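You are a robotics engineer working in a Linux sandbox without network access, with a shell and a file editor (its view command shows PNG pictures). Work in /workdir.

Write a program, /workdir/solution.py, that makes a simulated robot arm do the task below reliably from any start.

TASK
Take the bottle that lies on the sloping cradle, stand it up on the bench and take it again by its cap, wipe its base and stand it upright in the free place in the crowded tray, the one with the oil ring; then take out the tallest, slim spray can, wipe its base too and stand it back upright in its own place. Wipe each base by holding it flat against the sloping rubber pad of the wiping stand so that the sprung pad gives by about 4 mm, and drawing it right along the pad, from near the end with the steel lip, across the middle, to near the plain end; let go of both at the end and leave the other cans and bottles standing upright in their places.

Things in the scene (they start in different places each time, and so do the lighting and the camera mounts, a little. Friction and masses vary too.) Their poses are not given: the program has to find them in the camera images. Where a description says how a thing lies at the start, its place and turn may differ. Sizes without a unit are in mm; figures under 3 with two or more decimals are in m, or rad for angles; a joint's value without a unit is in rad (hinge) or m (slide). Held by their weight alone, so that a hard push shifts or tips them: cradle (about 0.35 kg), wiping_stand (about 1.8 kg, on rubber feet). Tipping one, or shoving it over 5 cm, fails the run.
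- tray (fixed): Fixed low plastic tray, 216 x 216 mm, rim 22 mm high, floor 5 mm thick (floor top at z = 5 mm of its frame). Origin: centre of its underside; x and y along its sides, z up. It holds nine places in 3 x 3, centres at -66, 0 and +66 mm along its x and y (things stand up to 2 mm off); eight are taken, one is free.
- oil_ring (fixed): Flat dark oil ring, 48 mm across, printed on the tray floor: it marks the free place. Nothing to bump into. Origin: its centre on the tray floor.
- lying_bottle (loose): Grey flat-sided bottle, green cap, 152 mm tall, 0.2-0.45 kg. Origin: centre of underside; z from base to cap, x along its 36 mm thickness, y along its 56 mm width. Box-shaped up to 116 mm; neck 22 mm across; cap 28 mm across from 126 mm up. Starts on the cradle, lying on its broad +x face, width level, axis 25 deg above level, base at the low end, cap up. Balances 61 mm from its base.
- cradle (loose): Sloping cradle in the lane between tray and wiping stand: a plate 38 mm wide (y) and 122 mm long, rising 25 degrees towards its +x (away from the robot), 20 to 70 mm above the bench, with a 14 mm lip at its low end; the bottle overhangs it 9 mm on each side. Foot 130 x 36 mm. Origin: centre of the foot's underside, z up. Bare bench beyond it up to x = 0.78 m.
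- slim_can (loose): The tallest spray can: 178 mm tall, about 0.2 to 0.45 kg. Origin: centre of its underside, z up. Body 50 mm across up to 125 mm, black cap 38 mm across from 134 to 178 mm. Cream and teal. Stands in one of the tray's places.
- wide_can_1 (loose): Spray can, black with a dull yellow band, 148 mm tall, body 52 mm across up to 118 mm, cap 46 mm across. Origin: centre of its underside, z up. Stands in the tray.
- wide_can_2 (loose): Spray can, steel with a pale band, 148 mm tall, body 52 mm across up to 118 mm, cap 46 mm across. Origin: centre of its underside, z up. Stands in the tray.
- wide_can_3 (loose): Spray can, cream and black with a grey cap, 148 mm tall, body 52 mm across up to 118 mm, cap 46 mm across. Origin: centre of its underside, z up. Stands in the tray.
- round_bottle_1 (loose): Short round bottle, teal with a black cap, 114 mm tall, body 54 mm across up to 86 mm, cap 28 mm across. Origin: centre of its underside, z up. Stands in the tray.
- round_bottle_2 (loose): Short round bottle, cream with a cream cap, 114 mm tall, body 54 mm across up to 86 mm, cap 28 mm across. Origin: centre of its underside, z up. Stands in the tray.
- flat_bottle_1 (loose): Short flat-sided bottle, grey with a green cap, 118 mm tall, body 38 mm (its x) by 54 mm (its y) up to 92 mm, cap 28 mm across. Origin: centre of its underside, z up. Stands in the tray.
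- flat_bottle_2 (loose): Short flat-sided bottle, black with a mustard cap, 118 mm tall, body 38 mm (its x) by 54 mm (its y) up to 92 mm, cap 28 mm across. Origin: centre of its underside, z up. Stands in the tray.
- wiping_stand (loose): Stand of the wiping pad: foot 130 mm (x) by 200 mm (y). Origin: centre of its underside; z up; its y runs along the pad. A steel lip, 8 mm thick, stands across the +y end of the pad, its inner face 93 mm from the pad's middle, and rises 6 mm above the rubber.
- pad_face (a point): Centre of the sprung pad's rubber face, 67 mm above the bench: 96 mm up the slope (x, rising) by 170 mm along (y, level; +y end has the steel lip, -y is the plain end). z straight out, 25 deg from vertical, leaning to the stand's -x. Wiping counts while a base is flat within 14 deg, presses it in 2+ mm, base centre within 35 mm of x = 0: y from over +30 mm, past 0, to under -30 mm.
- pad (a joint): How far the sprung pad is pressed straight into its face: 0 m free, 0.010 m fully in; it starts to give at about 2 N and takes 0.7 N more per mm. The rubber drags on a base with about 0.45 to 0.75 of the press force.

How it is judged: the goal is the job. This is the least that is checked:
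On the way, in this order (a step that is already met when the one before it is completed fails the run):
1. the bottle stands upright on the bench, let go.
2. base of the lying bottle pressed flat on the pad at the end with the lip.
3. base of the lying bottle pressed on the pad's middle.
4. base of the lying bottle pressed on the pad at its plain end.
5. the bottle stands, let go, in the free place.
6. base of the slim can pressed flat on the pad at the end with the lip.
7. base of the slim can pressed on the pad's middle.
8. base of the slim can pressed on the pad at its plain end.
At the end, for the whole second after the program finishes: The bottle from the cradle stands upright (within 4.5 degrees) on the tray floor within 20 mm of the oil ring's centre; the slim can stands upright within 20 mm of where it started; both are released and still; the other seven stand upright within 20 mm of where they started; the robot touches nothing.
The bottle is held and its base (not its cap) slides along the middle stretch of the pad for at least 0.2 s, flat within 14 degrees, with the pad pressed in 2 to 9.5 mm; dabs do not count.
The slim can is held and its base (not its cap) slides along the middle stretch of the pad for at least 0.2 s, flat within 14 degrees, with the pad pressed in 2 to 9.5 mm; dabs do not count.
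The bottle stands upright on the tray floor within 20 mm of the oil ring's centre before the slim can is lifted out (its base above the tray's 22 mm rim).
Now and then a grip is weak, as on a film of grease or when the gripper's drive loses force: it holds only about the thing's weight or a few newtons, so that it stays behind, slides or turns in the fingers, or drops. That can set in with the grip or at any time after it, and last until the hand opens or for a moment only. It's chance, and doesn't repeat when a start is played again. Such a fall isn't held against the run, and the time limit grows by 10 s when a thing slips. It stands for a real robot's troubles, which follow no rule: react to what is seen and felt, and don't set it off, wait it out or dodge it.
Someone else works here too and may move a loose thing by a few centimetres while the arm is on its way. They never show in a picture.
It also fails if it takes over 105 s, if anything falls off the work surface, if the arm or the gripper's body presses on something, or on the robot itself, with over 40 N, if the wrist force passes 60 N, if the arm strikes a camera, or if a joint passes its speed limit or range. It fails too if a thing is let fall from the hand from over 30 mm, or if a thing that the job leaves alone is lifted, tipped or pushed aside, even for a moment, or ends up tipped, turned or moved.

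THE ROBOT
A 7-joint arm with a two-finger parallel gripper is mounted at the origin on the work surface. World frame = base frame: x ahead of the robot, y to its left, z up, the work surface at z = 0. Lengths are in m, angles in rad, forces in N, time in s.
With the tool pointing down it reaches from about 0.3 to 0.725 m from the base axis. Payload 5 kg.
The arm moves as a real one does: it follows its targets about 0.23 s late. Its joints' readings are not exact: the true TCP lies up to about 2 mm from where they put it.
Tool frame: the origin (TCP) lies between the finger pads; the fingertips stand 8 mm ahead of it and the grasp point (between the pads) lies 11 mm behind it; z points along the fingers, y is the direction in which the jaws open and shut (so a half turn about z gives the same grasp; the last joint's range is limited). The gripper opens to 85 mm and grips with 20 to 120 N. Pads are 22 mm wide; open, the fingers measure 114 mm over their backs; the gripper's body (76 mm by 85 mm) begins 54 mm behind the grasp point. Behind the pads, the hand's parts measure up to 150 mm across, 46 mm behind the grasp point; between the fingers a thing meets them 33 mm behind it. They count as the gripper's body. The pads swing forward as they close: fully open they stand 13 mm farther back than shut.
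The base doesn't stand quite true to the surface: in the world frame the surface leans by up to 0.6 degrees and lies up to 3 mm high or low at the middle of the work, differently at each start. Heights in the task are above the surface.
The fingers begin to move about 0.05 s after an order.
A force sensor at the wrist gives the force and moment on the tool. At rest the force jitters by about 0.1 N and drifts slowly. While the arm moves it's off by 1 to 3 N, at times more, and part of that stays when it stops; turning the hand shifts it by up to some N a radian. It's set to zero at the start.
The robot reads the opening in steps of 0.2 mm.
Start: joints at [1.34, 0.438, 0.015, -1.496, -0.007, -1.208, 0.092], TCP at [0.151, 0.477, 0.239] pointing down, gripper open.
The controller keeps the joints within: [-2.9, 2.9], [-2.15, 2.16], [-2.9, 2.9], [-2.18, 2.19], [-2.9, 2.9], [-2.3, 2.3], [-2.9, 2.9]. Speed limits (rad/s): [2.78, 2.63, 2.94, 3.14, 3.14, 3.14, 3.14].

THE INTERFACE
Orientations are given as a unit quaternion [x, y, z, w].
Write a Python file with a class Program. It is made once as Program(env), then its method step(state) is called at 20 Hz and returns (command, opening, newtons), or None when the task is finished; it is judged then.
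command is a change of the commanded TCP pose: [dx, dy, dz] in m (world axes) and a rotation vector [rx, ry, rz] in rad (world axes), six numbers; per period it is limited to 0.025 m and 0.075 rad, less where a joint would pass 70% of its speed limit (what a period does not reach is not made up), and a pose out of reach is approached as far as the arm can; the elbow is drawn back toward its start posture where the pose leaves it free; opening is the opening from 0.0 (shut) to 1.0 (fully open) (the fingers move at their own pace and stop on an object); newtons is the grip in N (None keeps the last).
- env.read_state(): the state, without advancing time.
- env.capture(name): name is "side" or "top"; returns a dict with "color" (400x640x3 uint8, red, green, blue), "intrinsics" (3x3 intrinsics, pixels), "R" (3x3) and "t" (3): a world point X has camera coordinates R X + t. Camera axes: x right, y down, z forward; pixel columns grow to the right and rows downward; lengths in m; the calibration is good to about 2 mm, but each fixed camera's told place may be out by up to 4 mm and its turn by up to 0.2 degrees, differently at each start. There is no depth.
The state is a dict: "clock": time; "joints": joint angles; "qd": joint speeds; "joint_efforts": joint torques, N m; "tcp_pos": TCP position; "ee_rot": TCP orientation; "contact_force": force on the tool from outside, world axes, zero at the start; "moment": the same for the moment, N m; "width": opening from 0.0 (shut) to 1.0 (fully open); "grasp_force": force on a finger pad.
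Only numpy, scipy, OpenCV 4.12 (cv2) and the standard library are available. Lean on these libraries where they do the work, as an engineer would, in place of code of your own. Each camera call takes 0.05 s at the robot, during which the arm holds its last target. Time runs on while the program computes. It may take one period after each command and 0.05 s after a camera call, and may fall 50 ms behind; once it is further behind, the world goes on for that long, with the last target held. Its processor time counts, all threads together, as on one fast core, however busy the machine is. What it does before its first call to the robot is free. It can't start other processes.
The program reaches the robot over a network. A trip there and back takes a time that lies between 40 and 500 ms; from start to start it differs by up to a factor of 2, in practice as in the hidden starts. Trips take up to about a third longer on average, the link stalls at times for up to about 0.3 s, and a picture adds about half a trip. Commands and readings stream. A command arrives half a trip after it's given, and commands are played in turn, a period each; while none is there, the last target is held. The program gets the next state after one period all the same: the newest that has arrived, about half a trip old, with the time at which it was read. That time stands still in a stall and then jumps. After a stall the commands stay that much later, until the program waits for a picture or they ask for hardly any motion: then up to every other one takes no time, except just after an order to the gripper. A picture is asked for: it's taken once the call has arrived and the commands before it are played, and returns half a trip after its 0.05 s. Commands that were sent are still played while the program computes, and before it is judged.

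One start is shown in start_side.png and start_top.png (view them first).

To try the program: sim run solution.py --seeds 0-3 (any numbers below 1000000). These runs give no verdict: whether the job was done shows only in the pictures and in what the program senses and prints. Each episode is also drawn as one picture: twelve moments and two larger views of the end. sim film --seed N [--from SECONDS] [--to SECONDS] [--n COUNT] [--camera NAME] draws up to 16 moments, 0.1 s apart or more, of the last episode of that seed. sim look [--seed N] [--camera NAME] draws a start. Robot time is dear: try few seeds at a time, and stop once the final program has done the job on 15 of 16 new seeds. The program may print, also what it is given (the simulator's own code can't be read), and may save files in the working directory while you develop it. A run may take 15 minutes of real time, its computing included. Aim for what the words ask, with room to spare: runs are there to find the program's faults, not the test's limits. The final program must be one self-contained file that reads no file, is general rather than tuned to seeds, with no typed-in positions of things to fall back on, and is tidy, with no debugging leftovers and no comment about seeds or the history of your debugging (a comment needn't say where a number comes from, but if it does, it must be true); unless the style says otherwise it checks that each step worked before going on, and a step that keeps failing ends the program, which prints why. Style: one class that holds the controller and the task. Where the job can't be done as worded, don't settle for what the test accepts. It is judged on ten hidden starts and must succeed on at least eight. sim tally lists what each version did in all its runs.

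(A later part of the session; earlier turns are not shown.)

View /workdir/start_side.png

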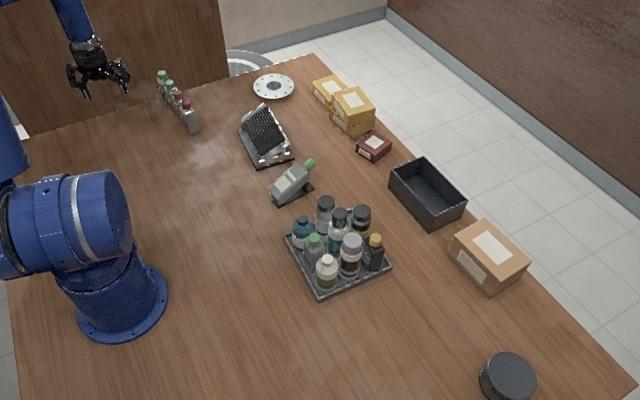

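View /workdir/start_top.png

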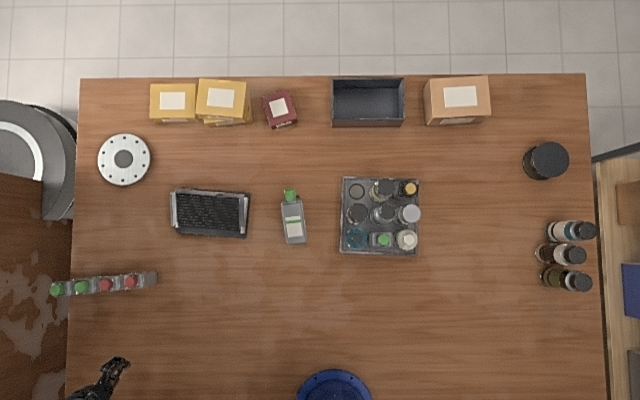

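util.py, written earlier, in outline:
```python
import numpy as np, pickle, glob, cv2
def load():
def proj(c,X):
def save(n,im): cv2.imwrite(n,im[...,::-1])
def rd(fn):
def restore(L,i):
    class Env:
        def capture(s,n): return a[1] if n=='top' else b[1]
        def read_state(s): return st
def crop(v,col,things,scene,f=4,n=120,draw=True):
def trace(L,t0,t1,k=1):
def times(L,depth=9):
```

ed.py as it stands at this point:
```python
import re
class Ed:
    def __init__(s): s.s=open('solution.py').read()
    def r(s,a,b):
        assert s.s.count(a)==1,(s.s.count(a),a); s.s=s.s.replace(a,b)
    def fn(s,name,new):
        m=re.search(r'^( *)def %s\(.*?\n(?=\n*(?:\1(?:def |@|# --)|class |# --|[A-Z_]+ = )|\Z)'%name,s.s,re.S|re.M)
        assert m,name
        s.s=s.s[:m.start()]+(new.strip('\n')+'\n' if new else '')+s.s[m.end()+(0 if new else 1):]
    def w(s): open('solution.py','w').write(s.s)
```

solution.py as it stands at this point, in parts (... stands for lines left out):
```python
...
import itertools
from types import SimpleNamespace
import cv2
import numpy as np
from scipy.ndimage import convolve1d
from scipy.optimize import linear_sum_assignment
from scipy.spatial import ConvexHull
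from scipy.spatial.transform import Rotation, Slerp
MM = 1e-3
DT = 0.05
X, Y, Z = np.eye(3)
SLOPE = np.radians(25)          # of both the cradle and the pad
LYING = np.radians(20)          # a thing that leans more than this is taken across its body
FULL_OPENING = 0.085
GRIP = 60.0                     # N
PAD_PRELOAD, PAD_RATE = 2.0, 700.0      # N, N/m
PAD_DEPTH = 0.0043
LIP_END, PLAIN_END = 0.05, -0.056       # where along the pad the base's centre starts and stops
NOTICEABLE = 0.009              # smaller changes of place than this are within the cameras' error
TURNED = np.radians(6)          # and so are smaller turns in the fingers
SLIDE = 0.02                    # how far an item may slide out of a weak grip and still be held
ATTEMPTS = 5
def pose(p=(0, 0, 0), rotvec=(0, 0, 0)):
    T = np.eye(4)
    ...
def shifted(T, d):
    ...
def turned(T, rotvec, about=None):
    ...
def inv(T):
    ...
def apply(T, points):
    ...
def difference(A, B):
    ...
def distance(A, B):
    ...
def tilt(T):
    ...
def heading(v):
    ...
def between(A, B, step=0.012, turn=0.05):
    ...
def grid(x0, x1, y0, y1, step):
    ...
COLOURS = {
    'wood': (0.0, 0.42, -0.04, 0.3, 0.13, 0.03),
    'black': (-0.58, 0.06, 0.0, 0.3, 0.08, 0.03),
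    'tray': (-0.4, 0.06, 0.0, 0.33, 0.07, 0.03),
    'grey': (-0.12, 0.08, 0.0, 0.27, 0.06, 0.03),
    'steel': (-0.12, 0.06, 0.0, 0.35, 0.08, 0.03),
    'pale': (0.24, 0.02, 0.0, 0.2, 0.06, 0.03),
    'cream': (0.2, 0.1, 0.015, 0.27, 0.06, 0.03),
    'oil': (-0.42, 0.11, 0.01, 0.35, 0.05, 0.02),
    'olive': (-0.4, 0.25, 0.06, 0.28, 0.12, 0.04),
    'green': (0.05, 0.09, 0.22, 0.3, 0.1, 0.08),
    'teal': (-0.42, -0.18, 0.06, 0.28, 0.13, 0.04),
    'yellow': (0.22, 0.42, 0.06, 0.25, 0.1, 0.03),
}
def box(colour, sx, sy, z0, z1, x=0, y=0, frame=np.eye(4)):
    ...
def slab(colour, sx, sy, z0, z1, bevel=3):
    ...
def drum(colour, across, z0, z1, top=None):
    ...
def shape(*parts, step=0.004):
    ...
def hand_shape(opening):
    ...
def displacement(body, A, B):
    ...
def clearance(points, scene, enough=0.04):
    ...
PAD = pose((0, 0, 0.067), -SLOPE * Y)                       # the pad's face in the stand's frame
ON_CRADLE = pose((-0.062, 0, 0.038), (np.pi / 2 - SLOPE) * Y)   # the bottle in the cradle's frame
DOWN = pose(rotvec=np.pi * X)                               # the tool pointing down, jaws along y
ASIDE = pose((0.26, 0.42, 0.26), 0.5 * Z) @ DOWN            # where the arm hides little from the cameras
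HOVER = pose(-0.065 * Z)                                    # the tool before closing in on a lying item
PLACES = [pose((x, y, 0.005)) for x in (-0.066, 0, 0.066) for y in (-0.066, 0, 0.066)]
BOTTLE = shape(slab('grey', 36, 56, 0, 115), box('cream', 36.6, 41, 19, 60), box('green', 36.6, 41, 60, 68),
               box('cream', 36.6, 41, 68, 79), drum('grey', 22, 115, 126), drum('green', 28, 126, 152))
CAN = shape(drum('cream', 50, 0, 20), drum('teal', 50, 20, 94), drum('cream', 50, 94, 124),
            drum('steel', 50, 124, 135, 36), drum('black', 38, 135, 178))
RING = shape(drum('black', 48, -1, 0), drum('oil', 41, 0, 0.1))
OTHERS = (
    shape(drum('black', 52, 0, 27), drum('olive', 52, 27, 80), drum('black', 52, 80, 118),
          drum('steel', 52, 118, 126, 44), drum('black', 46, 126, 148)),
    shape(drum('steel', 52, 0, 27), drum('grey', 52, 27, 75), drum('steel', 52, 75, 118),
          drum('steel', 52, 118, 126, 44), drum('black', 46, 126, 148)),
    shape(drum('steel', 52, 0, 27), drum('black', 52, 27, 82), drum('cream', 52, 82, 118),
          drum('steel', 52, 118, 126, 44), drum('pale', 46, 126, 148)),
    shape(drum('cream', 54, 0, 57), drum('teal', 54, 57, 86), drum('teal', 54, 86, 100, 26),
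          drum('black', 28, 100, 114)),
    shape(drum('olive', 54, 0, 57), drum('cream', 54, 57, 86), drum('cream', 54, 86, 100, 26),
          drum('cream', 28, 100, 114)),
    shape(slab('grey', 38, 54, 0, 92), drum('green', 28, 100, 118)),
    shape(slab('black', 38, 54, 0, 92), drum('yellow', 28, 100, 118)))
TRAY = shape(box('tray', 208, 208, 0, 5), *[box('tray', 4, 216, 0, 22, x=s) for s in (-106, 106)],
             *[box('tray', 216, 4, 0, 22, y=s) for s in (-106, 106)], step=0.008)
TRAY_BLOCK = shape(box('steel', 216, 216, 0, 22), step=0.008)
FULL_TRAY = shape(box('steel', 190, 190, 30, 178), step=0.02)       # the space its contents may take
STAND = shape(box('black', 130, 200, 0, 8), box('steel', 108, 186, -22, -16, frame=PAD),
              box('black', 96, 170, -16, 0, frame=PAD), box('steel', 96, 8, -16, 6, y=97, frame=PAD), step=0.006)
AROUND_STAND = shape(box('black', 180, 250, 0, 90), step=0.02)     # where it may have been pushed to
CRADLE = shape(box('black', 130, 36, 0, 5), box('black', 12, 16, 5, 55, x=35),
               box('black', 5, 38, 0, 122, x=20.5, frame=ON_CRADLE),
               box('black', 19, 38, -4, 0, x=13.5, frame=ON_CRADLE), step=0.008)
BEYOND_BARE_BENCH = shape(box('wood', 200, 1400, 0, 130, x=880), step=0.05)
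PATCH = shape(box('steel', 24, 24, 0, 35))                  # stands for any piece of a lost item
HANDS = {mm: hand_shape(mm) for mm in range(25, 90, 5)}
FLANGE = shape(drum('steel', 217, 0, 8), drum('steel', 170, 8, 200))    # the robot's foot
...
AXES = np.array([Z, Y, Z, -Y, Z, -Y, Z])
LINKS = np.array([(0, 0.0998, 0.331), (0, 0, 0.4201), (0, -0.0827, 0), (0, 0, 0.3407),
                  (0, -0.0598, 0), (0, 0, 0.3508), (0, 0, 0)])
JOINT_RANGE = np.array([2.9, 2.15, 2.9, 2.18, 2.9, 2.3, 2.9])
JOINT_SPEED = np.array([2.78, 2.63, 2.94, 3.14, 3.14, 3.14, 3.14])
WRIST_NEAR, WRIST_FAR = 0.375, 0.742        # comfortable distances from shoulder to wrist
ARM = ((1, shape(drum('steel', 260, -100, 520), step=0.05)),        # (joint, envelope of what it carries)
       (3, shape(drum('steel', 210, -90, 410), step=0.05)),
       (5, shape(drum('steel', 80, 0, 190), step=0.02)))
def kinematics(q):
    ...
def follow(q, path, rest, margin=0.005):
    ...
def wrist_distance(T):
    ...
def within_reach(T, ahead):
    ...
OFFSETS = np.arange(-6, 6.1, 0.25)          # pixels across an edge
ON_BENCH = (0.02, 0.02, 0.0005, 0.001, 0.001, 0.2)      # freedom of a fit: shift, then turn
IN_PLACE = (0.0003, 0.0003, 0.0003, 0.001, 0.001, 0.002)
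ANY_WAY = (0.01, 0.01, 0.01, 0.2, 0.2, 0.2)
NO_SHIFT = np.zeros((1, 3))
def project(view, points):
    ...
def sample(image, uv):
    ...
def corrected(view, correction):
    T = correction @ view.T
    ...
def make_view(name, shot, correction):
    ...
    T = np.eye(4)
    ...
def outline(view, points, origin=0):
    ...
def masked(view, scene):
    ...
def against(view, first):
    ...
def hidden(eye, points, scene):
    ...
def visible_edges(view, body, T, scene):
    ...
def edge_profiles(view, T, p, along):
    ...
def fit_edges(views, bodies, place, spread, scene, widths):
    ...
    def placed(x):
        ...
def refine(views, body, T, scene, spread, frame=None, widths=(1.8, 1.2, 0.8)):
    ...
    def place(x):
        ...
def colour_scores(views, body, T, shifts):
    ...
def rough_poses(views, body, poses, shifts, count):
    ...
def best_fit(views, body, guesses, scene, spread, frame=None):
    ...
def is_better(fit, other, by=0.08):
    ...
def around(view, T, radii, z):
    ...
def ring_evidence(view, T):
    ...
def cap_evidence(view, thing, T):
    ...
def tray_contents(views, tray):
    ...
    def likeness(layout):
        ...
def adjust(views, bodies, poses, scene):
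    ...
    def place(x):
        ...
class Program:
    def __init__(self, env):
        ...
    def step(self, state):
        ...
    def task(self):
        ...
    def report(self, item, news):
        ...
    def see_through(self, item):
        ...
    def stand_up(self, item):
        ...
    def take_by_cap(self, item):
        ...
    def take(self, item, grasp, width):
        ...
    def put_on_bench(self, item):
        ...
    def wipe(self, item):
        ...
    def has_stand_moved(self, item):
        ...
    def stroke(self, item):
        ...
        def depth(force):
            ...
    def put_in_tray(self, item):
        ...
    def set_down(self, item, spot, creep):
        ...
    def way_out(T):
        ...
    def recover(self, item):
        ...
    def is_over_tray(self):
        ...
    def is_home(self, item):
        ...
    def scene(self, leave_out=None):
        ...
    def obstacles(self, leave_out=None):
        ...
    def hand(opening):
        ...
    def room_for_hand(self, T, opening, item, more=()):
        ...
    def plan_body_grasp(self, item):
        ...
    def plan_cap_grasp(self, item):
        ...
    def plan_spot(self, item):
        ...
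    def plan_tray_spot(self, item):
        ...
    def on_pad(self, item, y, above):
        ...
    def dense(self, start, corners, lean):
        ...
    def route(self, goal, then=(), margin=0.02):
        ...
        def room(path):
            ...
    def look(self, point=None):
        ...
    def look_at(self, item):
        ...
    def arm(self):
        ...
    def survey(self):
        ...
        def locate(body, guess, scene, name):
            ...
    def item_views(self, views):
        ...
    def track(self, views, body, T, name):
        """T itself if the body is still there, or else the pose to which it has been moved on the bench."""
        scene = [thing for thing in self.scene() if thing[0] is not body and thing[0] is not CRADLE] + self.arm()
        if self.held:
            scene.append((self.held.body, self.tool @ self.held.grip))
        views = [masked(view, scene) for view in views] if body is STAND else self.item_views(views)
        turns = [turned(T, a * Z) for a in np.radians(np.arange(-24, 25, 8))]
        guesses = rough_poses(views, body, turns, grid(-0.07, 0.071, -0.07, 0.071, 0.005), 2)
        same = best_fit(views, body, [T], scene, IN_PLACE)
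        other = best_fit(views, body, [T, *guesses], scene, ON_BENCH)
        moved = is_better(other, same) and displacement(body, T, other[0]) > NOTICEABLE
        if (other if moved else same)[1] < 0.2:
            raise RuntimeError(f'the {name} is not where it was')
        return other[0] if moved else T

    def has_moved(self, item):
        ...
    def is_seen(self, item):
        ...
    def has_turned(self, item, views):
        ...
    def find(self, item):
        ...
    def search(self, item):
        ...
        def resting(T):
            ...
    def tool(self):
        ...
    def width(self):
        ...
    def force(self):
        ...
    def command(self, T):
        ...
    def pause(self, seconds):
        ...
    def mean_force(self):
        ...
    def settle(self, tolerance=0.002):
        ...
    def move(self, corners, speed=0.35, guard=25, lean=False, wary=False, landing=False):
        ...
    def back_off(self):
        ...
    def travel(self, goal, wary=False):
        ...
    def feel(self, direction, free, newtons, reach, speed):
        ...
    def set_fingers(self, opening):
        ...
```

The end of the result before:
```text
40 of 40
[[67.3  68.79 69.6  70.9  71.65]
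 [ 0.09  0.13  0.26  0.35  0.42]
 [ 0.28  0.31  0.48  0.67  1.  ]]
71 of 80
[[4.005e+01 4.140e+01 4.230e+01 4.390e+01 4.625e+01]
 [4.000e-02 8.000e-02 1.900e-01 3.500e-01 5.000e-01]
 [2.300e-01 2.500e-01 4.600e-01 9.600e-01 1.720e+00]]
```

```bash
cd /workdir && sim run solution.py --seeds 104-107 | tee -a fin.txt | grep -v printed
```

```text
seed 104: ran (72.12 s, 4.18 s of it while the program computed)
  peaks (forces smoothed over 0.04 s; joint_speed as a share of its limit): {'wrist_N': 18.09, 'joint_speed': 0.5}
    32.6 s, bottle: wiped with the pad 3.2 to 4.3 mm in
    43.0 s, bottle: stands 1 mm from the middle of its place
    59.0 s, slim can: wiped with the pad 3.2 to 4.5 mm in
    70.8 s, slim can: stands 0 mm from the middle of its place
seed 105: ran (87.03 s, 6.53 s of it while the program computed)
  peaks (forces smoothed over 0.04 s; joint_speed as a share of its limit): {'wrist_N': 10.94, 'joint_speed': 0.51}; upsets: ['wiping_stand was moved 29 mm at 27.3 s']
    34.1 s, bottle: wiped with the pad 3.6 to 4.7 mm in
    44.9 s, bottle: wiped with the pad 2.8 to 4.3 mm in
    57.7 s, bottle: stands 1 mm from the middle of its place
    74.2 s, slim can: wiped with the pad 2.5 to 5.2 mm in
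    85.7 s, slim can: stands 2 mm from the middle of its place
seed 106: ran (71.68 s, 4.57 s of it while the program computed)
  peaks (forces smoothed over 0.04 s; joint_speed as a share of its limit): {'wrist_N': 25.09, 'joint_speed': 0.54}
    31.5 s, bottle: wiped with the pad 2.7 to 6.4 mm in
    43.3 s, bottle: stands 0 mm from the middle of its place
    59.9 s, slim can: wiped with the pad 3.0 to 6.5 mm in
    70.3 s, slim can: stands 0 mm from the middle of its place
seed 107: ran (71.31 s, 3.99 s of it while the program computed)
  peaks (forces smoothed over 0.04 s; joint_speed as a share of its limit): {'wrist_N': 12.98, 'joint_speed': 0.51}
    33.0 s, bottle: wiped with the pad 4.0 to 5.3 mm in
    42.9 s, bottle: stands 1 mm from the middle of its place
    58.2 s, slim can: wiped with the pad 3.5 to 4.6 mm in
    70.0 s, slim can: stands 2 mm from the middle of its place
seed 104 drawn, picture: /workdir/pics/film_71_104.png
seed 105 drawn, picture: /workdir/pics/film_71_105.png
seed 106 drawn, picture: /workdir/pics/film_71_106.png
seed 107 drawn, picture: /workdir/pics/film_71_107.png
4 run
```

```bash
cd /workdir && cat > mont.py <<'E'
import sys,cv2,numpy as np
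r=[cv2.imread(f)[675:] for f in sys.argv[1:]]
cv2.imwrite('pics/o.png',np.vstack(r))
E
python3 mont.py pics/film_71_10[4-7].png; sim tally | tail -3
```

View /workdir/pics/o.png

```text
version 14, solution.py: 4 runs, on seeds 100-103; peak wrist force 62 N, highest fall 0 mm, largest shift of a thing to be left alone 5 mm
version 15, dbg.py: 3 runs, on seeds 101-103; peak wrist force 50 N, highest fall 0 mm, largest shift of a thing to be left alone 6 mm
version 16, solution.py as it stands: 4 runs, on seeds 104-107; peak wrist force 25 N, highest fall 0 mm, largest shift of a thing to be left alone 4 mm
```

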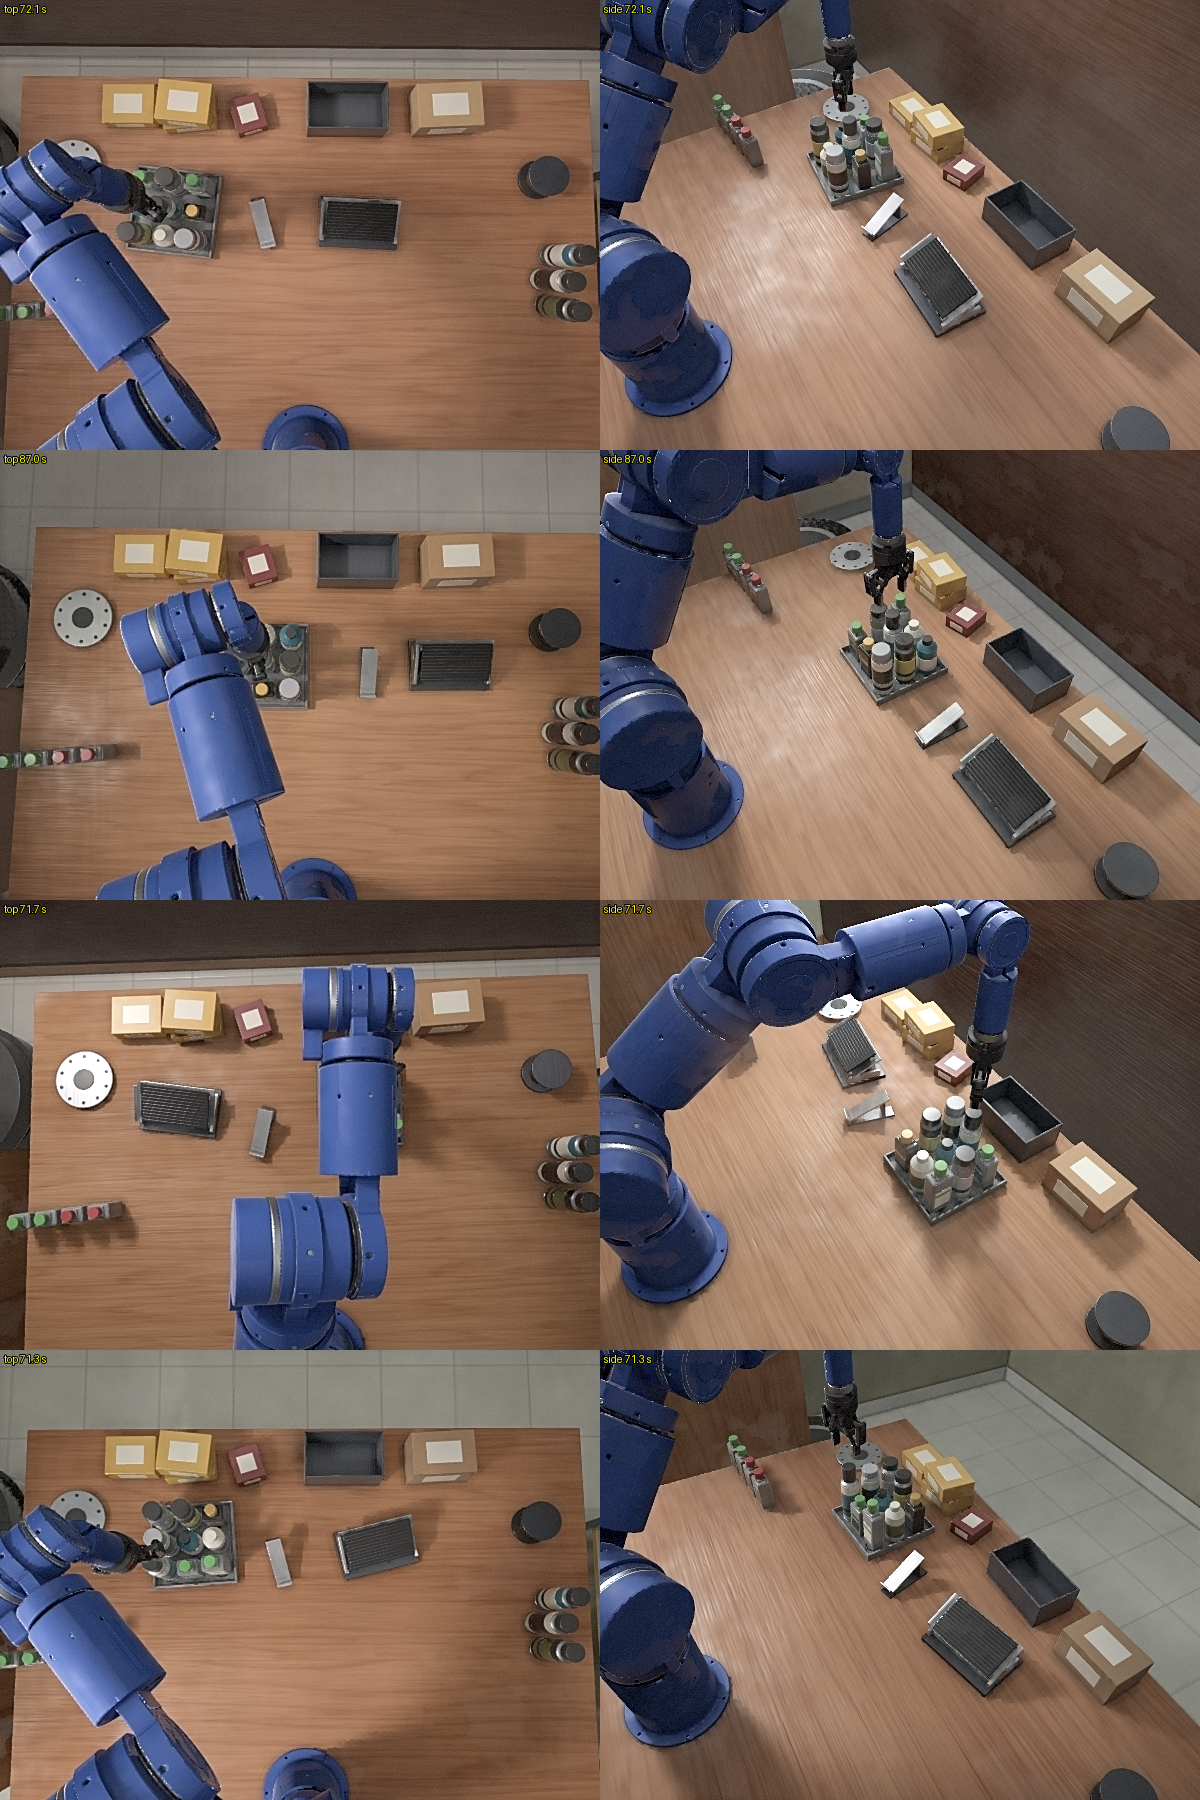

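```bash
cd /workdir && export OPENBLAS_NUM_THREADS=1; cat > t16.py <<'E'
from util import *
from solution import *
import gc
np.set_printoptions(precision=1,suppress=True,linewidth=200)
for f in ('21816568','21816704','21816753','24390623','24390652','24390653'):
    L=rd(f);ks=[s for s in L['shot'] if s[0]=='side']
    i=max(k for k,s in enumerate(ks) if s[4]['held']=='slim can' and abs(s[2]['tcp_pos'][1]-s[4]['tray'][1,3])>.25)
    print(f)
    for j in (i,len(ks)-1):
        gc.collect();p,_,_=restore(L,j);v0=[p.first_views[n] for n in p.names];o=[]
        things=p.others+([(CAN,p.can.home)] if j>i else [])
        for b,T in things:
            sc=[t for t in p.scene() if t[0] is not b]+p.arm()+[(CAN,p.can.home)]*(b is not CAN)
            sp=(.002,.002,*IN_PLACE[2:])
            A,e=refine(v0,b,T,sc,sp);B,e2=refine(p.views,b,A,sc,sp);A,_=refine(v0,b,A,sc,sp);o.append(distance(A,B)*1e3)
        print('  ',p.names,np.array(o))
E
timeout 600 python3 t16.py
```

```text
21816568
   ['top', 'side'] [0.3 1.  0.1 0.2 0.1 0.1 0.5]
   ['side'] [0.  0.5 0.1 0.9 0.  0.4 0.  2. ]
21816704
   ['top', 'side'] [0.1 0.9 0.2 0.1 0.1 0.6 0.1]
   ['side'] [0.3 0.4 0.6 0.9 0.3 0.6 0.3 5.1]
21816753
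   ['top', 'side'] [0.1 0.3 0.3 0.4 0.1 0.5 0. ]
   ['side'] [0.  0.3 0.3 0.1 0.8 2.4 0.1 0.9]
24390623
   ['top', 'side'] [0.1 0.5 0.2 0.1 0.  0.3 0. ]
   ['side'] [0.1 1.1 0.2 0.2 0.1 0.  0.1 1.4]
24390652
   ['top', 'side'] [0.2 1.1 0.8 0.6 0.2 0.  0.3]
   ['side'] [0.2 1.2 0.5 0.1 0.1 0.  0.2 0.4]
24390653
   ['top', 'side'] [0.6 1.3 0.6 0.  0.5 0.4 0.5]
   ['side'] [0.7 0.4 0.5 0.4 0.1 0.5 0.5 5.9]
```

```bash
cd /workdir && sed -n '/^class Program/,/# -* planning/p' solution.py; sed -n 1,35p solution.py
```

```text
class Program:
    def __init__(self, env):
        self.env = env
        self.state = None
        self.rest = None                # the start posture
        self.target = None              # the commanded tool pose
        self.opening = FULL_OPENING
        self.held = None                # the item in the hand
        self.dropped = False            # whether it has been lost on the way and not been found again
        self.weak = False               # whether the grip on it has been felt to weaken
        self.corrections = {'top': np.eye(4), 'side': np.eye(4)}
        self.bench = self.tray = self.stand = self.cradle = None
        self.others = []
        self.first_views = {}
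        # pose: where it is when not held; grip: its pose in the tool frame when held;
        # depth: how far below its top the tool point goes when it is taken by the cap.
        self.bottle = SimpleNamespace(name='bottle', body=BOTTLE, height=0.152, cap=0.028, depth=0.018,
                                      sides=(0.056, 0.036), pose=None, home=None, grip=None, wiped=False)
        self.can = SimpleNamespace(name='slim can', body=CAN, height=0.178, cap=0.038, depth=0.025,
                                   sides=(0.050,), pose=None, home=None, grip=None, wiped=False)
        self.grip_width = 0.0
        self.pad_edge = 0.021           # how far up the pad a base may reach; higher up it meets something hard
        self.doubt = 0.0                # how much lower than thought the held item's base may be
        self.commands = self.task()

    def step(self, state):
        self.state = state
        return next(self.commands, None)

    # ------------------------------------------------------------------ task

    def task(self):
        self.rest, self.target = np.array(self.state['joints']), self.tool
        try:
            self.survey()
            for item in (self.bottle, self.can):
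                yield from self.see_through(item)
                self.report(item, f'stands {distance(item.pose, item.home) / MM:.0f} mm from the middle of its place')
        except RuntimeError as trouble:
            print(f'Stopped: {trouble}')

    def report(self, item, news):
        print(f'{self.state["clock"]:.1f} s, {item.name}: {news}')

    def see_through(self, item):
        """Do one item's job, going on from wherever the item is after a step has failed."""
        for attempt in range(ATTEMPTS):
            try:
                if attempt:
                    yield from self.recover(item)
                    if item.wiped and self.is_home(item):
                        return
                if tilt(item.pose) > LYING:
                    yield from self.stand_up(item)
                yield from self.take_by_cap(item)
                if not item.wiped:
                    yield from self.wipe(item)
                yield from self.put_in_tray(item)
                return
            except RuntimeError as trouble:
                self.report(item, trouble)
        raise RuntimeError(f'the {item.name} failed {ATTEMPTS} times')

    def stand_up(self, item):
        """Take a lying item across its body and stand it on the bench."""
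        for _ in range(4):
            grasp, width = self.plan_body_grasp(item)
            yield from self.travel(grasp @ HOVER)
            if not self.has_moved(item):
                break
        else:
            raise RuntimeError('it does not lie still')
        yield from self.take(item, grasp, width)
        yield from self.put_on_bench(item)

    def take_by_cap(self, item):
        for _ in range(3):
            grasp, self.opening = self.plan_cap_grasp(item)
            yield from self.travel(within_reach(grasp @ pose(-(item.depth + 0.04) * Z), 0))
            if not self.has_moved(item):
                break
            yield from self.find(item)
            if tilt(item.pose) > LYING:
                raise RuntimeError('it has fallen over')
        else:
            raise RuntimeError('it does not stand still')
        item.pose = item.pose @ pose(rotvec=heading(item.pose[:3, :3].T @ grasp[:3, 0]) * Z)
        yield from self.take(item, grasp, item.cap)

    def take(self, item, grasp, width):
        """Close in on the grasp, grip, lift a little and check that the item came along."""
        yield from self.move([grasp], speed=0.09, guard=8, lean=True)
        yield from self.settle()
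        empty = yield from self.mean_force()
        # The pads swing forward as they close; easing up keeps them from ramming the item into its support.
        yield from self.command(shifted(self.target, (max((self.tool - self.target)[2, 3], 0) + 0.002) * Z))
        yield from self.set_fingers(0)
        self.grip_width = self.width
        if abs(self.width - width) > 0.006:
            raise RuntimeError(f'the fingers closed to {self.width / MM:.0f} mm, not {width / MM:.0f} mm')
        item.grip = inv(self.tool) @ item.pose
        item.grip[1, 3] -= apply(item.grip, inv(item.grip)[2, 3] * Z)[1]    # the jaws have centred it
        yield from self.move([shifted(self.target, 0.01 * Z)], speed=0.08)
        yield from self.settle(0.003)
        weight = (empty - (yield from self.mean_force()))[2]
        if weight < 1.0 or self.width < self.grip_width - 0.003:
            raise RuntimeError('it stayed behind in a weak grip')
        if self.state['grasp_force'] < GRIP / 2:
            raise RuntimeError('the grip is too weak to carry it')
        self.held, self.grip_width, self.doubt, self.weak = item, self.width, 0.0, False

    def put_on_bench(self, item):
        for _ in range(3):
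            spot = self.plan_spot(item)
            yield from self.travel(shifted(spot, 0.035 * Z) @ inv(item.grip))
            if not self.has_turned(item, self.look_at(item)):
                break
        else:
            raise RuntimeError('it keeps turning in the fingers')
        yield from self.set_down(item, spot, 0.01)

    def wipe(self, item):
        """Press the base on the pad near the lip and draw it to the plain end."""
        for _ in range(5):
            yield from self.travel(self.on_pad(item, LIP_END, 0.03), wary=True)
            if self.has_stand_moved(item):
                continue
            pressed = yield from self.stroke(item)
            yield from self.move([shifted(self.target, 0.03 * (self.stand @ PAD)[:3, 2])], speed=0.15)
            yield from self.settle(0.004)
            item.wiped = not self.has_stand_moved(item) and pressed
            if item.wiped:
                return
        raise RuntimeError('the base would not stay pressed on the pad')

    def has_stand_moved(self, item):
        """Look whether the stand has been moved, updating its pose, and check the grip on the item."""
        views, before = self.look(apply(self.stand, PAD[:3, 3])), self.stand
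        self.stand = self.track(views, STAND, before, 'wiping stand')
        if self.stand is not before:
            self.first_views = {name: masked(view, [(STAND, before), (STAND, self.stand)])
                                for name, view in self.first_views.items()}
        if self.has_turned(item, views) or self.weak:
            raise RuntimeError('the grip has weakened')
        return self.stand is not before

    def stroke(self, item):
        """One wipe, from just above the pad; tells whether the pad stayed pressed in all the way."""
        _, along, normal = (self.stand @ PAD)[:3, :3].T
        yield from self.move([self.on_pad(item, LIP_END, 0.006 + self.doubt)], speed=0.07, guard=10, landing=True)
        yield from self.settle()
        free = yield from self.mean_force()

        def depth(force):
            return ((force - free) @ normal - PAD_PRELOAD) / PAD_RATE

        if not (yield from self.feel(-normal, free, PAD_PRELOAD + 0.2, 0.022 + self.doubt, 0.011)):
            return False
        for _ in range(3):
            yield from self.settle(0.001)
            pressed = depth((yield from self.mean_force()))
            short = PAD_DEPTH - pressed
            if pressed > 0.01:
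                self.report(item, 'it met something hard on the pad')
                self.pad_edge = 0.014
            if not 0 < pressed < 0.01:
                return False
            start = shifted(self.target, normal * ((self.tool - self.target)[:3, 3] @ normal - short))
            yield from self.move([start])
            if abs(short) < 0.002:
                break
        # A pad that is met early shows how far the item may have slid out of the fingers.
        self.doubt = max((start - self.on_pad(item, LIP_END, -PAD_DEPTH))[:3, 3] @ normal - 0.002, 0)
        ramp = np.linspace(0.1, 1, 6)
        steps = np.r_[ramp, np.ones(50), ramp[::-1], np.zeros(7)]
        depths = [PAD_DEPTH] * 8
        for share in np.cumsum(steps) / steps.sum():
            # The joints' friction makes the tool stray from the line; half of that is steered out.
            stray = np.clip((self.tool - start)[:3, 3] @ normal, -0.003, 0.003)
            yield from self.command(shifted(start, share * (PLAIN_END - LIP_END) * along - 0.5 * stray * normal))
            depths.append(depth(self.force))
            if not 0.002 < np.mean(depths[-8:]) < 0.009:
                self.report(item, 'the press was lost during the stroke')
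                return False
        depths = np.convolve(depths, np.ones(8) / 8, 'valid') / MM
        self.report(item, f'wiped with the pad {depths.min():.1f} to {depths.max():.1f} mm in')
        return True

    def put_in_tray(self, item):
        spot = self.plan_tray_spot(item)
        tops = [apply(T, body.corners)[:, 2].max() for body, T in self.scene(item) if distance(T, spot) < 0.11]
        above = shifted(spot, (max(tops) + SLIDE - spot[2, 3]) * Z)
        yield from self.travel(within_reach(above @ inv(item.grip), item.grip[2, 3]), wary=True)
        if self.has_turned(item, self.look_at(item)):
            raise RuntimeError('it has turned in the fingers')
        yield from self.set_down(item, spot, 0.006)
        if not self.is_home(item):
            raise RuntimeError('it does not stand in its place')

    def set_down(self, item, spot, creep):
        """Lower the held item on to the spot, creeping the last part; let go at the touch and see it stand."""
        just_above = shifted(spot, (creep + self.doubt) * Z) @ inv(item.grip)
        yield from self.move([just_above], speed=0.12, guard=7, lean=True, landing=True)
        yield from self.settle()
        roomy = self.room_for_hand(spot @ inv(item.grip), FULL_OPENING, item) > 0.012
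        free = yield from self.mean_force()
        if not (yield from self.feel(-Z, free, 1.2, creep + self.doubt + 0.02, 0.0045)):
            raise RuntimeError('it touched nothing where it should have')
        item.pose, self.held = spot, None
        self.opening = min(self.grip_width + (0.03 if roomy else 0.012), FULL_OPENING)
        yield from self.command(shifted(self.target, (self.tool - self.target)[2, 3] * Z + MM * Z))
        yield from self.set_fingers(self.opening)
        yield from self.move(self.way_out(self.target), speed=0.2, lean=True)
        yield from self.settle(0.003)
        if not self.is_seen(item):
            raise RuntimeError('it is not seen standing where it was put')

    @staticmethod
    def way_out(T):
        """Corners that take the open fingers off a standing item."""
        back = T @ pose(-0.015 * Z)
        return [back, within_reach(shifted(back, 0.06 * Z), 0)]

    def recover(self, item):
        """Get back to an empty hand and a known pose of the item."""
        yield from self.pause(0.4)
        yield from self.back_off()
        if self.held:
            base = self.tool @ item.grip
            if np.linalg.norm((base - item.home)[:2, 3]) < 0.008 and self.weak and base[2, 3] < 0.15:
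                yield from self.set_down(item, self.plan_tray_spot(item), 0.006)
            else:
                yield from self.put_on_bench(item)
            return
        yield from self.set_fingers(max(self.width, self.grip_width) + 0.012)
        if self.target[2, 3] < 0.24:
            yield from self.move(self.way_out(self.target), speed=0.2, lean=True)
            yield from self.settle(0.003)
        if self.dropped or not self.is_seen(item):
            yield from self.find(item)

    def is_over_tray(self):
        return np.abs(apply(inv(self.tray), self.tool[:3, 3])[:2]).max() < 0.11

    def is_home(self, item):
        return distance(item.pose, item.home) < 0.014 and tilt(item.pose) < np.radians(4)

    # -------------------------------------------------------------- planning
"""Stand a bottle up, wipe its base and a spray can's base, and stand both in a crowded tray.

Things are found by fitting their shapes to both cameras' pictures and are looked at again
just before each contact. The bench, the pad and the tray floor are then found by touch.
The task is a generator that yields one command per period; a step that fails raises
RuntimeError, after which the thing is set down or looked for, and taken again.
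"""
import itertools
from types import SimpleNamespace

import cv2
import numpy as np
from scipy.ndimage import convolve1d
from scipy.optimize import linear_sum_assignment
from scipy.spatial import ConvexHull
from scipy.spatial.transform import Rotation, Slerp

MM = 1e-3
DT = 0.05
X, Y, Z = np.eye(3)
SLOPE = np.radians(25)          # of both the cradle and the pad
LYING = np.radians(20)          # a thing that leans more than this is taken across its body
FULL_OPENING = 0.085
GRIP = 60.0                     # N
PAD_PRELOAD, PAD_RATE = 2.0, 700.0      # N, N/m
PAD_DEPTH = 0.0043
LIP_END, PLAIN_END = 0.05, -0.056       # where along the pad the base's centre starts and stops
NOTICEABLE = 0.009              # smaller changes of place than this are within the cameras' error
TURNED = np.radians(6)          # and so are smaller turns in the fingers
SLIDE = 0.02                    # how far an item may slide out of a weak grip and still be held
ATTEMPTS = 5


# ---------------------------------------------------------------- poses (4x4)
```

```bash
cd /workdir && export OPENBLAS_NUM_THREADS=1 && cat > e9.py <<'E'
from ed import Ed
e=Ed()
e.r("if (other if moved else same)[1] < 0.2:","if (other if moved else same)[1] < 0.15:")
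e.r("""        if abs(self.width - width) > 0.006:
""","""        if abs(self.width - width) > 0.006:
            self.dropped = self.width < width
""")
e.s=e.s.replace('self.dropped','self.lost')
e.r("self.lost = False            # whether it has been lost on the way and not been found again","self.lost = False               # whether the item has to be searched for")
e.r("# whether the grip on it has been felt to weaken","# whether the grip on it has been felt or seen to weaken")
e.r("""        # pose: where it is when not held; grip: its pose in the tool frame when held;
""","""        # pose: where it is when not held; home: its place in the tray; grip: its pose in the tool frame;
""")
e.r('''        """Get back to an empty hand and a known pose of the item."""''','''        """Get back to an empty hand, clear of the item, and a known pose of the item."""''')
e.w()
E
python3 e9.py; python3 -m pyflakes solution.py; awk 'length>120' solution.py; timeout 600 python3 t11.py 0; sim run solution.py --seeds 200-203 | tee -a fin.txt | grep -v printed
```

```text
40 of 40
[[67.3  68.79 69.6  70.9  71.65]
 [ 0.09  0.13  0.26  0.35  0.42]
 [ 0.28  0.32  0.41  0.58  0.61]]
seed 200: ran (76.86 s, 4.19 s of it while the program computed)
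  peaks (forces smoothed over 0.04 s; joint_speed as a share of its limit): {'wrist_N': 14.06, 'joint_speed': 0.52}
    34.3 s, bottle: wiped with the pad 3.0 to 5.3 mm in
    47.5 s, bottle: stands 1 mm from the middle of its place
    63.8 s, slim can: wiped with the pad 2.3 to 5.1 mm in
    75.5 s, slim can: stands 1 mm from the middle of its place
seed 201: ran (72.58 s, 4.67 s of it while the program computed)
  peaks (forces smoothed over 0.04 s; joint_speed as a share of its limit): {'wrist_N': 25.06, 'joint_speed': 0.53}
    32.6 s, bottle: wiped with the pad 2.9 to 4.5 mm in
    43.2 s, bottle: stands 1 mm from the middle of its place
    60.0 s, slim can: wiped with the pad 2.8 to 4.7 mm in
    71.1 s, slim can: stands 3 mm from the middle of its place
seed 202: ran (76.03 s, 5.11 s of it while the program computed)
  peaks (forces smoothed over 0.04 s; joint_speed as a share of its limit): {'wrist_N': 32.41, 'joint_speed': 0.51}
    33.8 s, bottle: wiped with the pad 2.8 to 4.4 mm in
    44.4 s, bottle: stands 1 mm from the middle of its place
    62.4 s, slim can: wiped with the pad 3.1 to 4.9 mm in
    74.5 s, slim can: stands 2 mm from the middle of its place
seed 203: ran (80.28 s, 4.88 s of it while the program computed)
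  peaks (forces smoothed over 0.04 s; joint_speed as a share of its limit): {'wrist_N': 29.92, 'joint_speed': 0.51}
    8.6 s, bottle: the grip is too weak to carry it
    40.8 s, bottle: wiped with the pad 3.7 to 4.7 mm in
    52.4 s, bottle: stands 1 mm from the middle of its place
    67.9 s, slim can: wiped with the pad 2.0 to 5.8 mm in
    78.8 s, slim can: stands 3 mm from the middle of its place
seed 200 drawn, picture: /workdir/pics/film_75_200.png
seed 201 drawn, picture: /workdir/pics/film_75_201.png
seed 202 drawn, picture: /workdir/pics/film_75_202.png
seed 203 drawn, picture: /workdir/pics/film_75_203.png
4 run
```

```bash
cd /workdir && python3 mont.py pics/film_75_20[0-3].png; export OPENBLAS_NUM_THREADS=1; cat > t17.py <<'E'
from util import *
import sys
for f in sys.argv[1:]:
    L=rd(f);l=L['log'];L['note']=[(i,('stroke',)) for i in range(1,len(l)) if l[i-1][3]=='wipe/stroke' and l[i][3]!='wipe/stroke'];print(f);strokes(L)
E
python3 t17.py 21816704 23550678 23954963 24390623 24390652
```

View /workdir/pics/o.png

```text
21816704
y   [ 52  52  52  52  52  52  52  52  52  51  48  44  40  36  32  28  25  21  17  13  10   6   2  -2  -5  -9 -13 -17 -20 -24 -28 -32 -35 -39 -43 -46 -49 -52]
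pos [4.6 4.6 4.7 4.8 4.7 4.6 4.6 4.7 4.5 4.0 3.3 3.4 3.8 4.1 4.2 4.3 4.2 4.0 3.9 3.9 4.0 4.0 4.1 4.1 4.0 4.0 4.0 4.0 4.0 4.0 4.0 4.0 4.0 4.0 4.1 4.1 4.1 4.2]
frc [4.6 4.7 4.9 4.9 4.7 4.4 4.7 4.6 4.4 4.3 3.7 2.5 4.7 4.4 4.2 4.5 4.1 4.0 4.1 4.0 4.2 4.0 4.5 4.3 3.8 4.4 4.0 4.2 4.1 4.0 4.5 4.1 4.1 4.1 4.4 3.9 4.1 4.4]
y   [52 52 52 52 52 52 52 52 51 49 47 43 38 34]
pos [5.1 5.3 5.5 5.7 5.9 6.1 6.3 6.3 5.8 5.2 4.8 3.6 1.9 0.6]
frc [5.3 5.4 5.6 5.9 5.8 6.5 6.1 5.9 5.6 4.5 3.8 3.4 1.5 0.6]
y   [ 52  52  52  52  52  52  52  52  51  49  46  42  38  35  31  27  24  20  16  13   9   5   1  -2  -6 -10 -14 -17 -21 -25 -29 -32 -36 -40 -43 -47 -50 -52]
pos [4.3 4.3 4.3 4.3 4.3 4.3 4.3 4.3 4.3 4.3 4.7 4.5 4.3 4.1 3.9 3.8 3.9 4.0 4.1 4.1 4.1 4.0 4.0 4.0 4.0 4.0 4.0 4.0 4.0 4.0 4.0 4.0 4.0 4.0 4.1 4.1 4.1 4.2]
frc [4.5 4.3 4.4 4.4 4.3 4.2 4.1 4.2 4.5 4.1 4.0 5.1 4.1 3.7 3.3 3.3 4.5 4.2 4.2 4.4 3.6 4.1 3.9 4.3 3.5 4.0 4.2 4.3 3.7 3.8 3.8 4.2 3.9 4.1 4.4 4.3 4.0 3.9]
23550678
y   [ 52  52  52  52  52  52  52  52  52  51  51  49  44  38  33  29  25  22  18  14  10   7   3  -1  -5  -8 -12 -16 -20 -24 -27 -31 -34 -39 -42 -46 -49 -52]
pos [4.1 4.1 4.2 4.2 4.3 4.2 4.1 4.0 4.0 3.9 4.0 5.6 6.5 5.8 4.6 3.7 3.2 3.3 3.7 4.1 4.4 4.4 4.3 4.1 4.0 3.9 4.0 4.0 4.1 4.1 4.1 4.1 4.1 4.0 4.0 4.0 4.0 4.0]
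frc [4.1 4.0 4.0 4.1 4.0 4.0 4.2 4.1 4.0 3.2 4.1 6.0 6.1 4.1 4.1 3.7 2.8 2.3 3.3 3.9 4.3 3.8 4.5 3.8 3.5 3.3 4.2 3.5 3.4 3.2 3.5 3.7 3.5 3.4 3.7 3.8 3.6 4.1]
y   [52 52 52 52 52 52 52 52 52 52 51 50 48 43 37 33 28 24 21]
pos [5.0 5.0 5.1 5.1 5.1 5.1 5.0 4.6 4.1 4.0 4.0 4.2 5.2 5.7 4.9 4.2 3.8 3.6 3.5]
frc [5.0 5.2 5.3 5.3 5.3 5.3 5.1 4.8 4.3 4.1 3.8 4.2 5.2 5.0 4.6 3.6 3.9 3.2 3.9]
23954963
y   [52 52 52 52 52 52 52 51 51 51 46 42 38 34 30 26 23 20 16]
pos [4.3 4.4 4.4 4.5 4.5 4.5 4.4 4.4 4.4 4.9 6.8 6.8 5.4 3.9 3.2 3.2 3.7 4.1 4.2]
frc [4.3 4.3 4.6 4.5 4.6 4.6 4.3 4.7 5.1 5.6 6.0 6.3 4.8 4.3 3.3 3.2 3.3 3.6 4.3]
y   [ 52  52  52  52  52  52  52  52  52  51  47  42  38  34  30  26  23  19  16  12   8   4   1  -3  -6 -10 -14 -18 -22 -26 -30 -34 -37 -41 -45 -48 -51 -53]
pos [4.2 4.2 4.2 4.3 4.3 4.2 4.0 3.8 3.8 4.4 6.4 6.5 5.0 3.6 3.0 3.2 3.7 4.1 4.2 4.0 3.8 3.6 3.6 3.6 3.6 3.7 3.8 4.0 4.0 4.0 3.9 3.9 3.9 3.9 3.9 3.9 3.9 3.9]
frc [4.3 4.1 4.3 4.3 4.2 4.2 3.8 4.1 3.6 4.6 5.5 5.1 4.2 3.5 2.4 3.3 3.5 3.9 3.3 3.5 3.4 3.1 3.1 3.2 3.3 3.9 3.5 4.1 3.6 3.3 3.5 4.0 3.5 4.0 3.8 3.2 3.5 3.7]
24390623
y   [ 52  52  52  52  52  52  52  52  51  50  47  43  39  35  32  28  24  21  17  14  10   6   5  -2  -5  -7 -10 -13 -16 -20 -24 -28 -31 -35 -39 -43 -46 -49]
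pos [3.7 3.7 3.8 3.8 3.8 3.8 3.8 3.8 3.9 4.6 5.0 4.6 4.1 3.8 3.6 3.6 3.8 3.9 4.0 4.0 4.0 3.9 3.8 3.8 3.9 3.9 3.9 3.8 3.9 3.9 3.9 3.9 3.9 3.9 3.9 3.9 3.9 3.9]
frc [4.0 3.6 4.0 4.0 3.8 3.8 3.7 3.5 4.3 5.0 5.1 4.7 3.8 3.3 3.2 4.1 3.4 4.2 3.6 4.3 3.8 3.5 3.8 3.5 3.5 3.5 3.9 4.0 4.0 3.3 3.4 3.9 3.3 3.6 3.6 3.9 3.7 3.6]
y   [ 52  52  52  52  52  53  53  53  53  52  50  45  39  35  33  30  26  22  19  15  11   8   4   0  -3  -7 -11 -15 -18 -22 -26 -30 -33 -37 -41 -45 -48 -50]
pos [4.1 4.2 4.2 4.3 4.4 4.4 4.5 4.5 4.3 4.0 3.7 3.4 3.2 3.4 3.9 4.2 4.2 4.2 4.1 4.0 3.9 3.9 3.9 4.0 4.0 4.0 4.0 4.0 4.0 4.0 4.0 4.0 4.0 4.0 4.0 4.0 4.0 4.1]
frc [4.2 4.0 4.3 4.0 4.4 4.4 3.9 4.3 4.4 3.6 3.9 3.5 3.0 3.3 3.6 3.8 3.9 4.0 3.8 3.5 3.5 3.5 3.6 3.8 4.3 3.7 3.5 3.1 3.3 3.3 3.9 4.2 3.5 3.3 3.8 4.1 3.5 3.3]
y   [ 52  52  52  52  52  52  52  52  52  50  46  42  38  35  32  28  25  21  17  13  10   6   3  -1  -5  -9 -13 -16 -20 -24 -28 -31 -35 -39 -43 -46 -50 -52]
pos [4.0 4.1 4.2 4.3 4.4 4.5 4.5 4.6 4.6 4.5 4.1 3.2 3.2 3.6 4.1 4.3 4.3 4.2 4.0 3.9 3.9 3.9 4.0 4.1 4.1 4.1 4.0 4.0 4.0 4.0 4.0 4.0 4.0 4.0 4.0 4.0 4.0 4.1]
frc [4.1 4.3 4.4 4.5 4.5 4.6 4.6 4.3 4.6 4.5 4.0 3.0 3.8 3.6 4.4 4.2 3.9 3.4 3.5 3.5 3.9 3.5 2.8 3.5 3.6 3.7 3.4 3.5 3.8 3.1 2.9 3.3 3.2 2.1 3.1 3.0 3.3 3.3]
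24390652
y   [ 52  52  52  52  52  52  52  52  52  51  48  48  40  36  33  31  28  24  20  16  13   9   5   1  -2  -6 -10 -14 -17 -21 -25 -29 -32 -36 -40 -44 -47 -50]
pos [3.5 3.6 3.6 3.7 3.7 3.8 3.9 4.0 3.9 4.2 6.0 6.0 5.3 3.9 3.3 3.4 3.5 3.6 4.0 4.2 4.3 4.2 4.1 4.0 3.9 3.9 3.9 4.0 4.0 4.1 4.1 4.1 4.0 4.0 4.0 4.0 4.0 4.0]
frc [3.6 3.6 3.6 3.5 3.7 3.9 4.0 3.7 3.8 5.2 5.6 5.6 5.3 3.8 4.0 3.7 3.2 3.6 4.4 3.9 5.0 4.2 4.8 4.8 3.9 4.5 4.2 4.7 4.3 5.0 5.0 4.3 4.6 4.2 4.3 4.3 5.4 4.7]
y   [ 52  52  52  52  52  52  52  52  52  51  48  43  40  36  31  27  23  19  15  11   8   4   0  -4  -7 -11 -15 -19 -22 -26 -30 -34 -37 -41 -45 -48 -51 -53]
pos [3.5 3.5 3.5 3.6 3.6 3.7 3.9 4.1 4.0 4.2 5.7 6.7 5.5 3.7 2.9 3.1 3.7 4.4 4.5 4.4 4.1 3.9 3.9 4.0 4.1 4.1 4.1 4.1 4.0 4.0 4.0 4.1 4.1 4.1 4.1 4.0 4.0 4.0]
frc [3.7 3.8 3.6 3.7 3.8 3.9 4.0 3.9 4.1 5.1 6.1 6.6 5.5 3.9 3.2 4.5 4.0 4.4 4.6 4.7 4.3 4.4 4.6 4.6 4.8 4.6 4.3 4.5 4.4 4.7 4.7 4.5 5.0 4.0 4.7 4.7 4.7 4.4]
```

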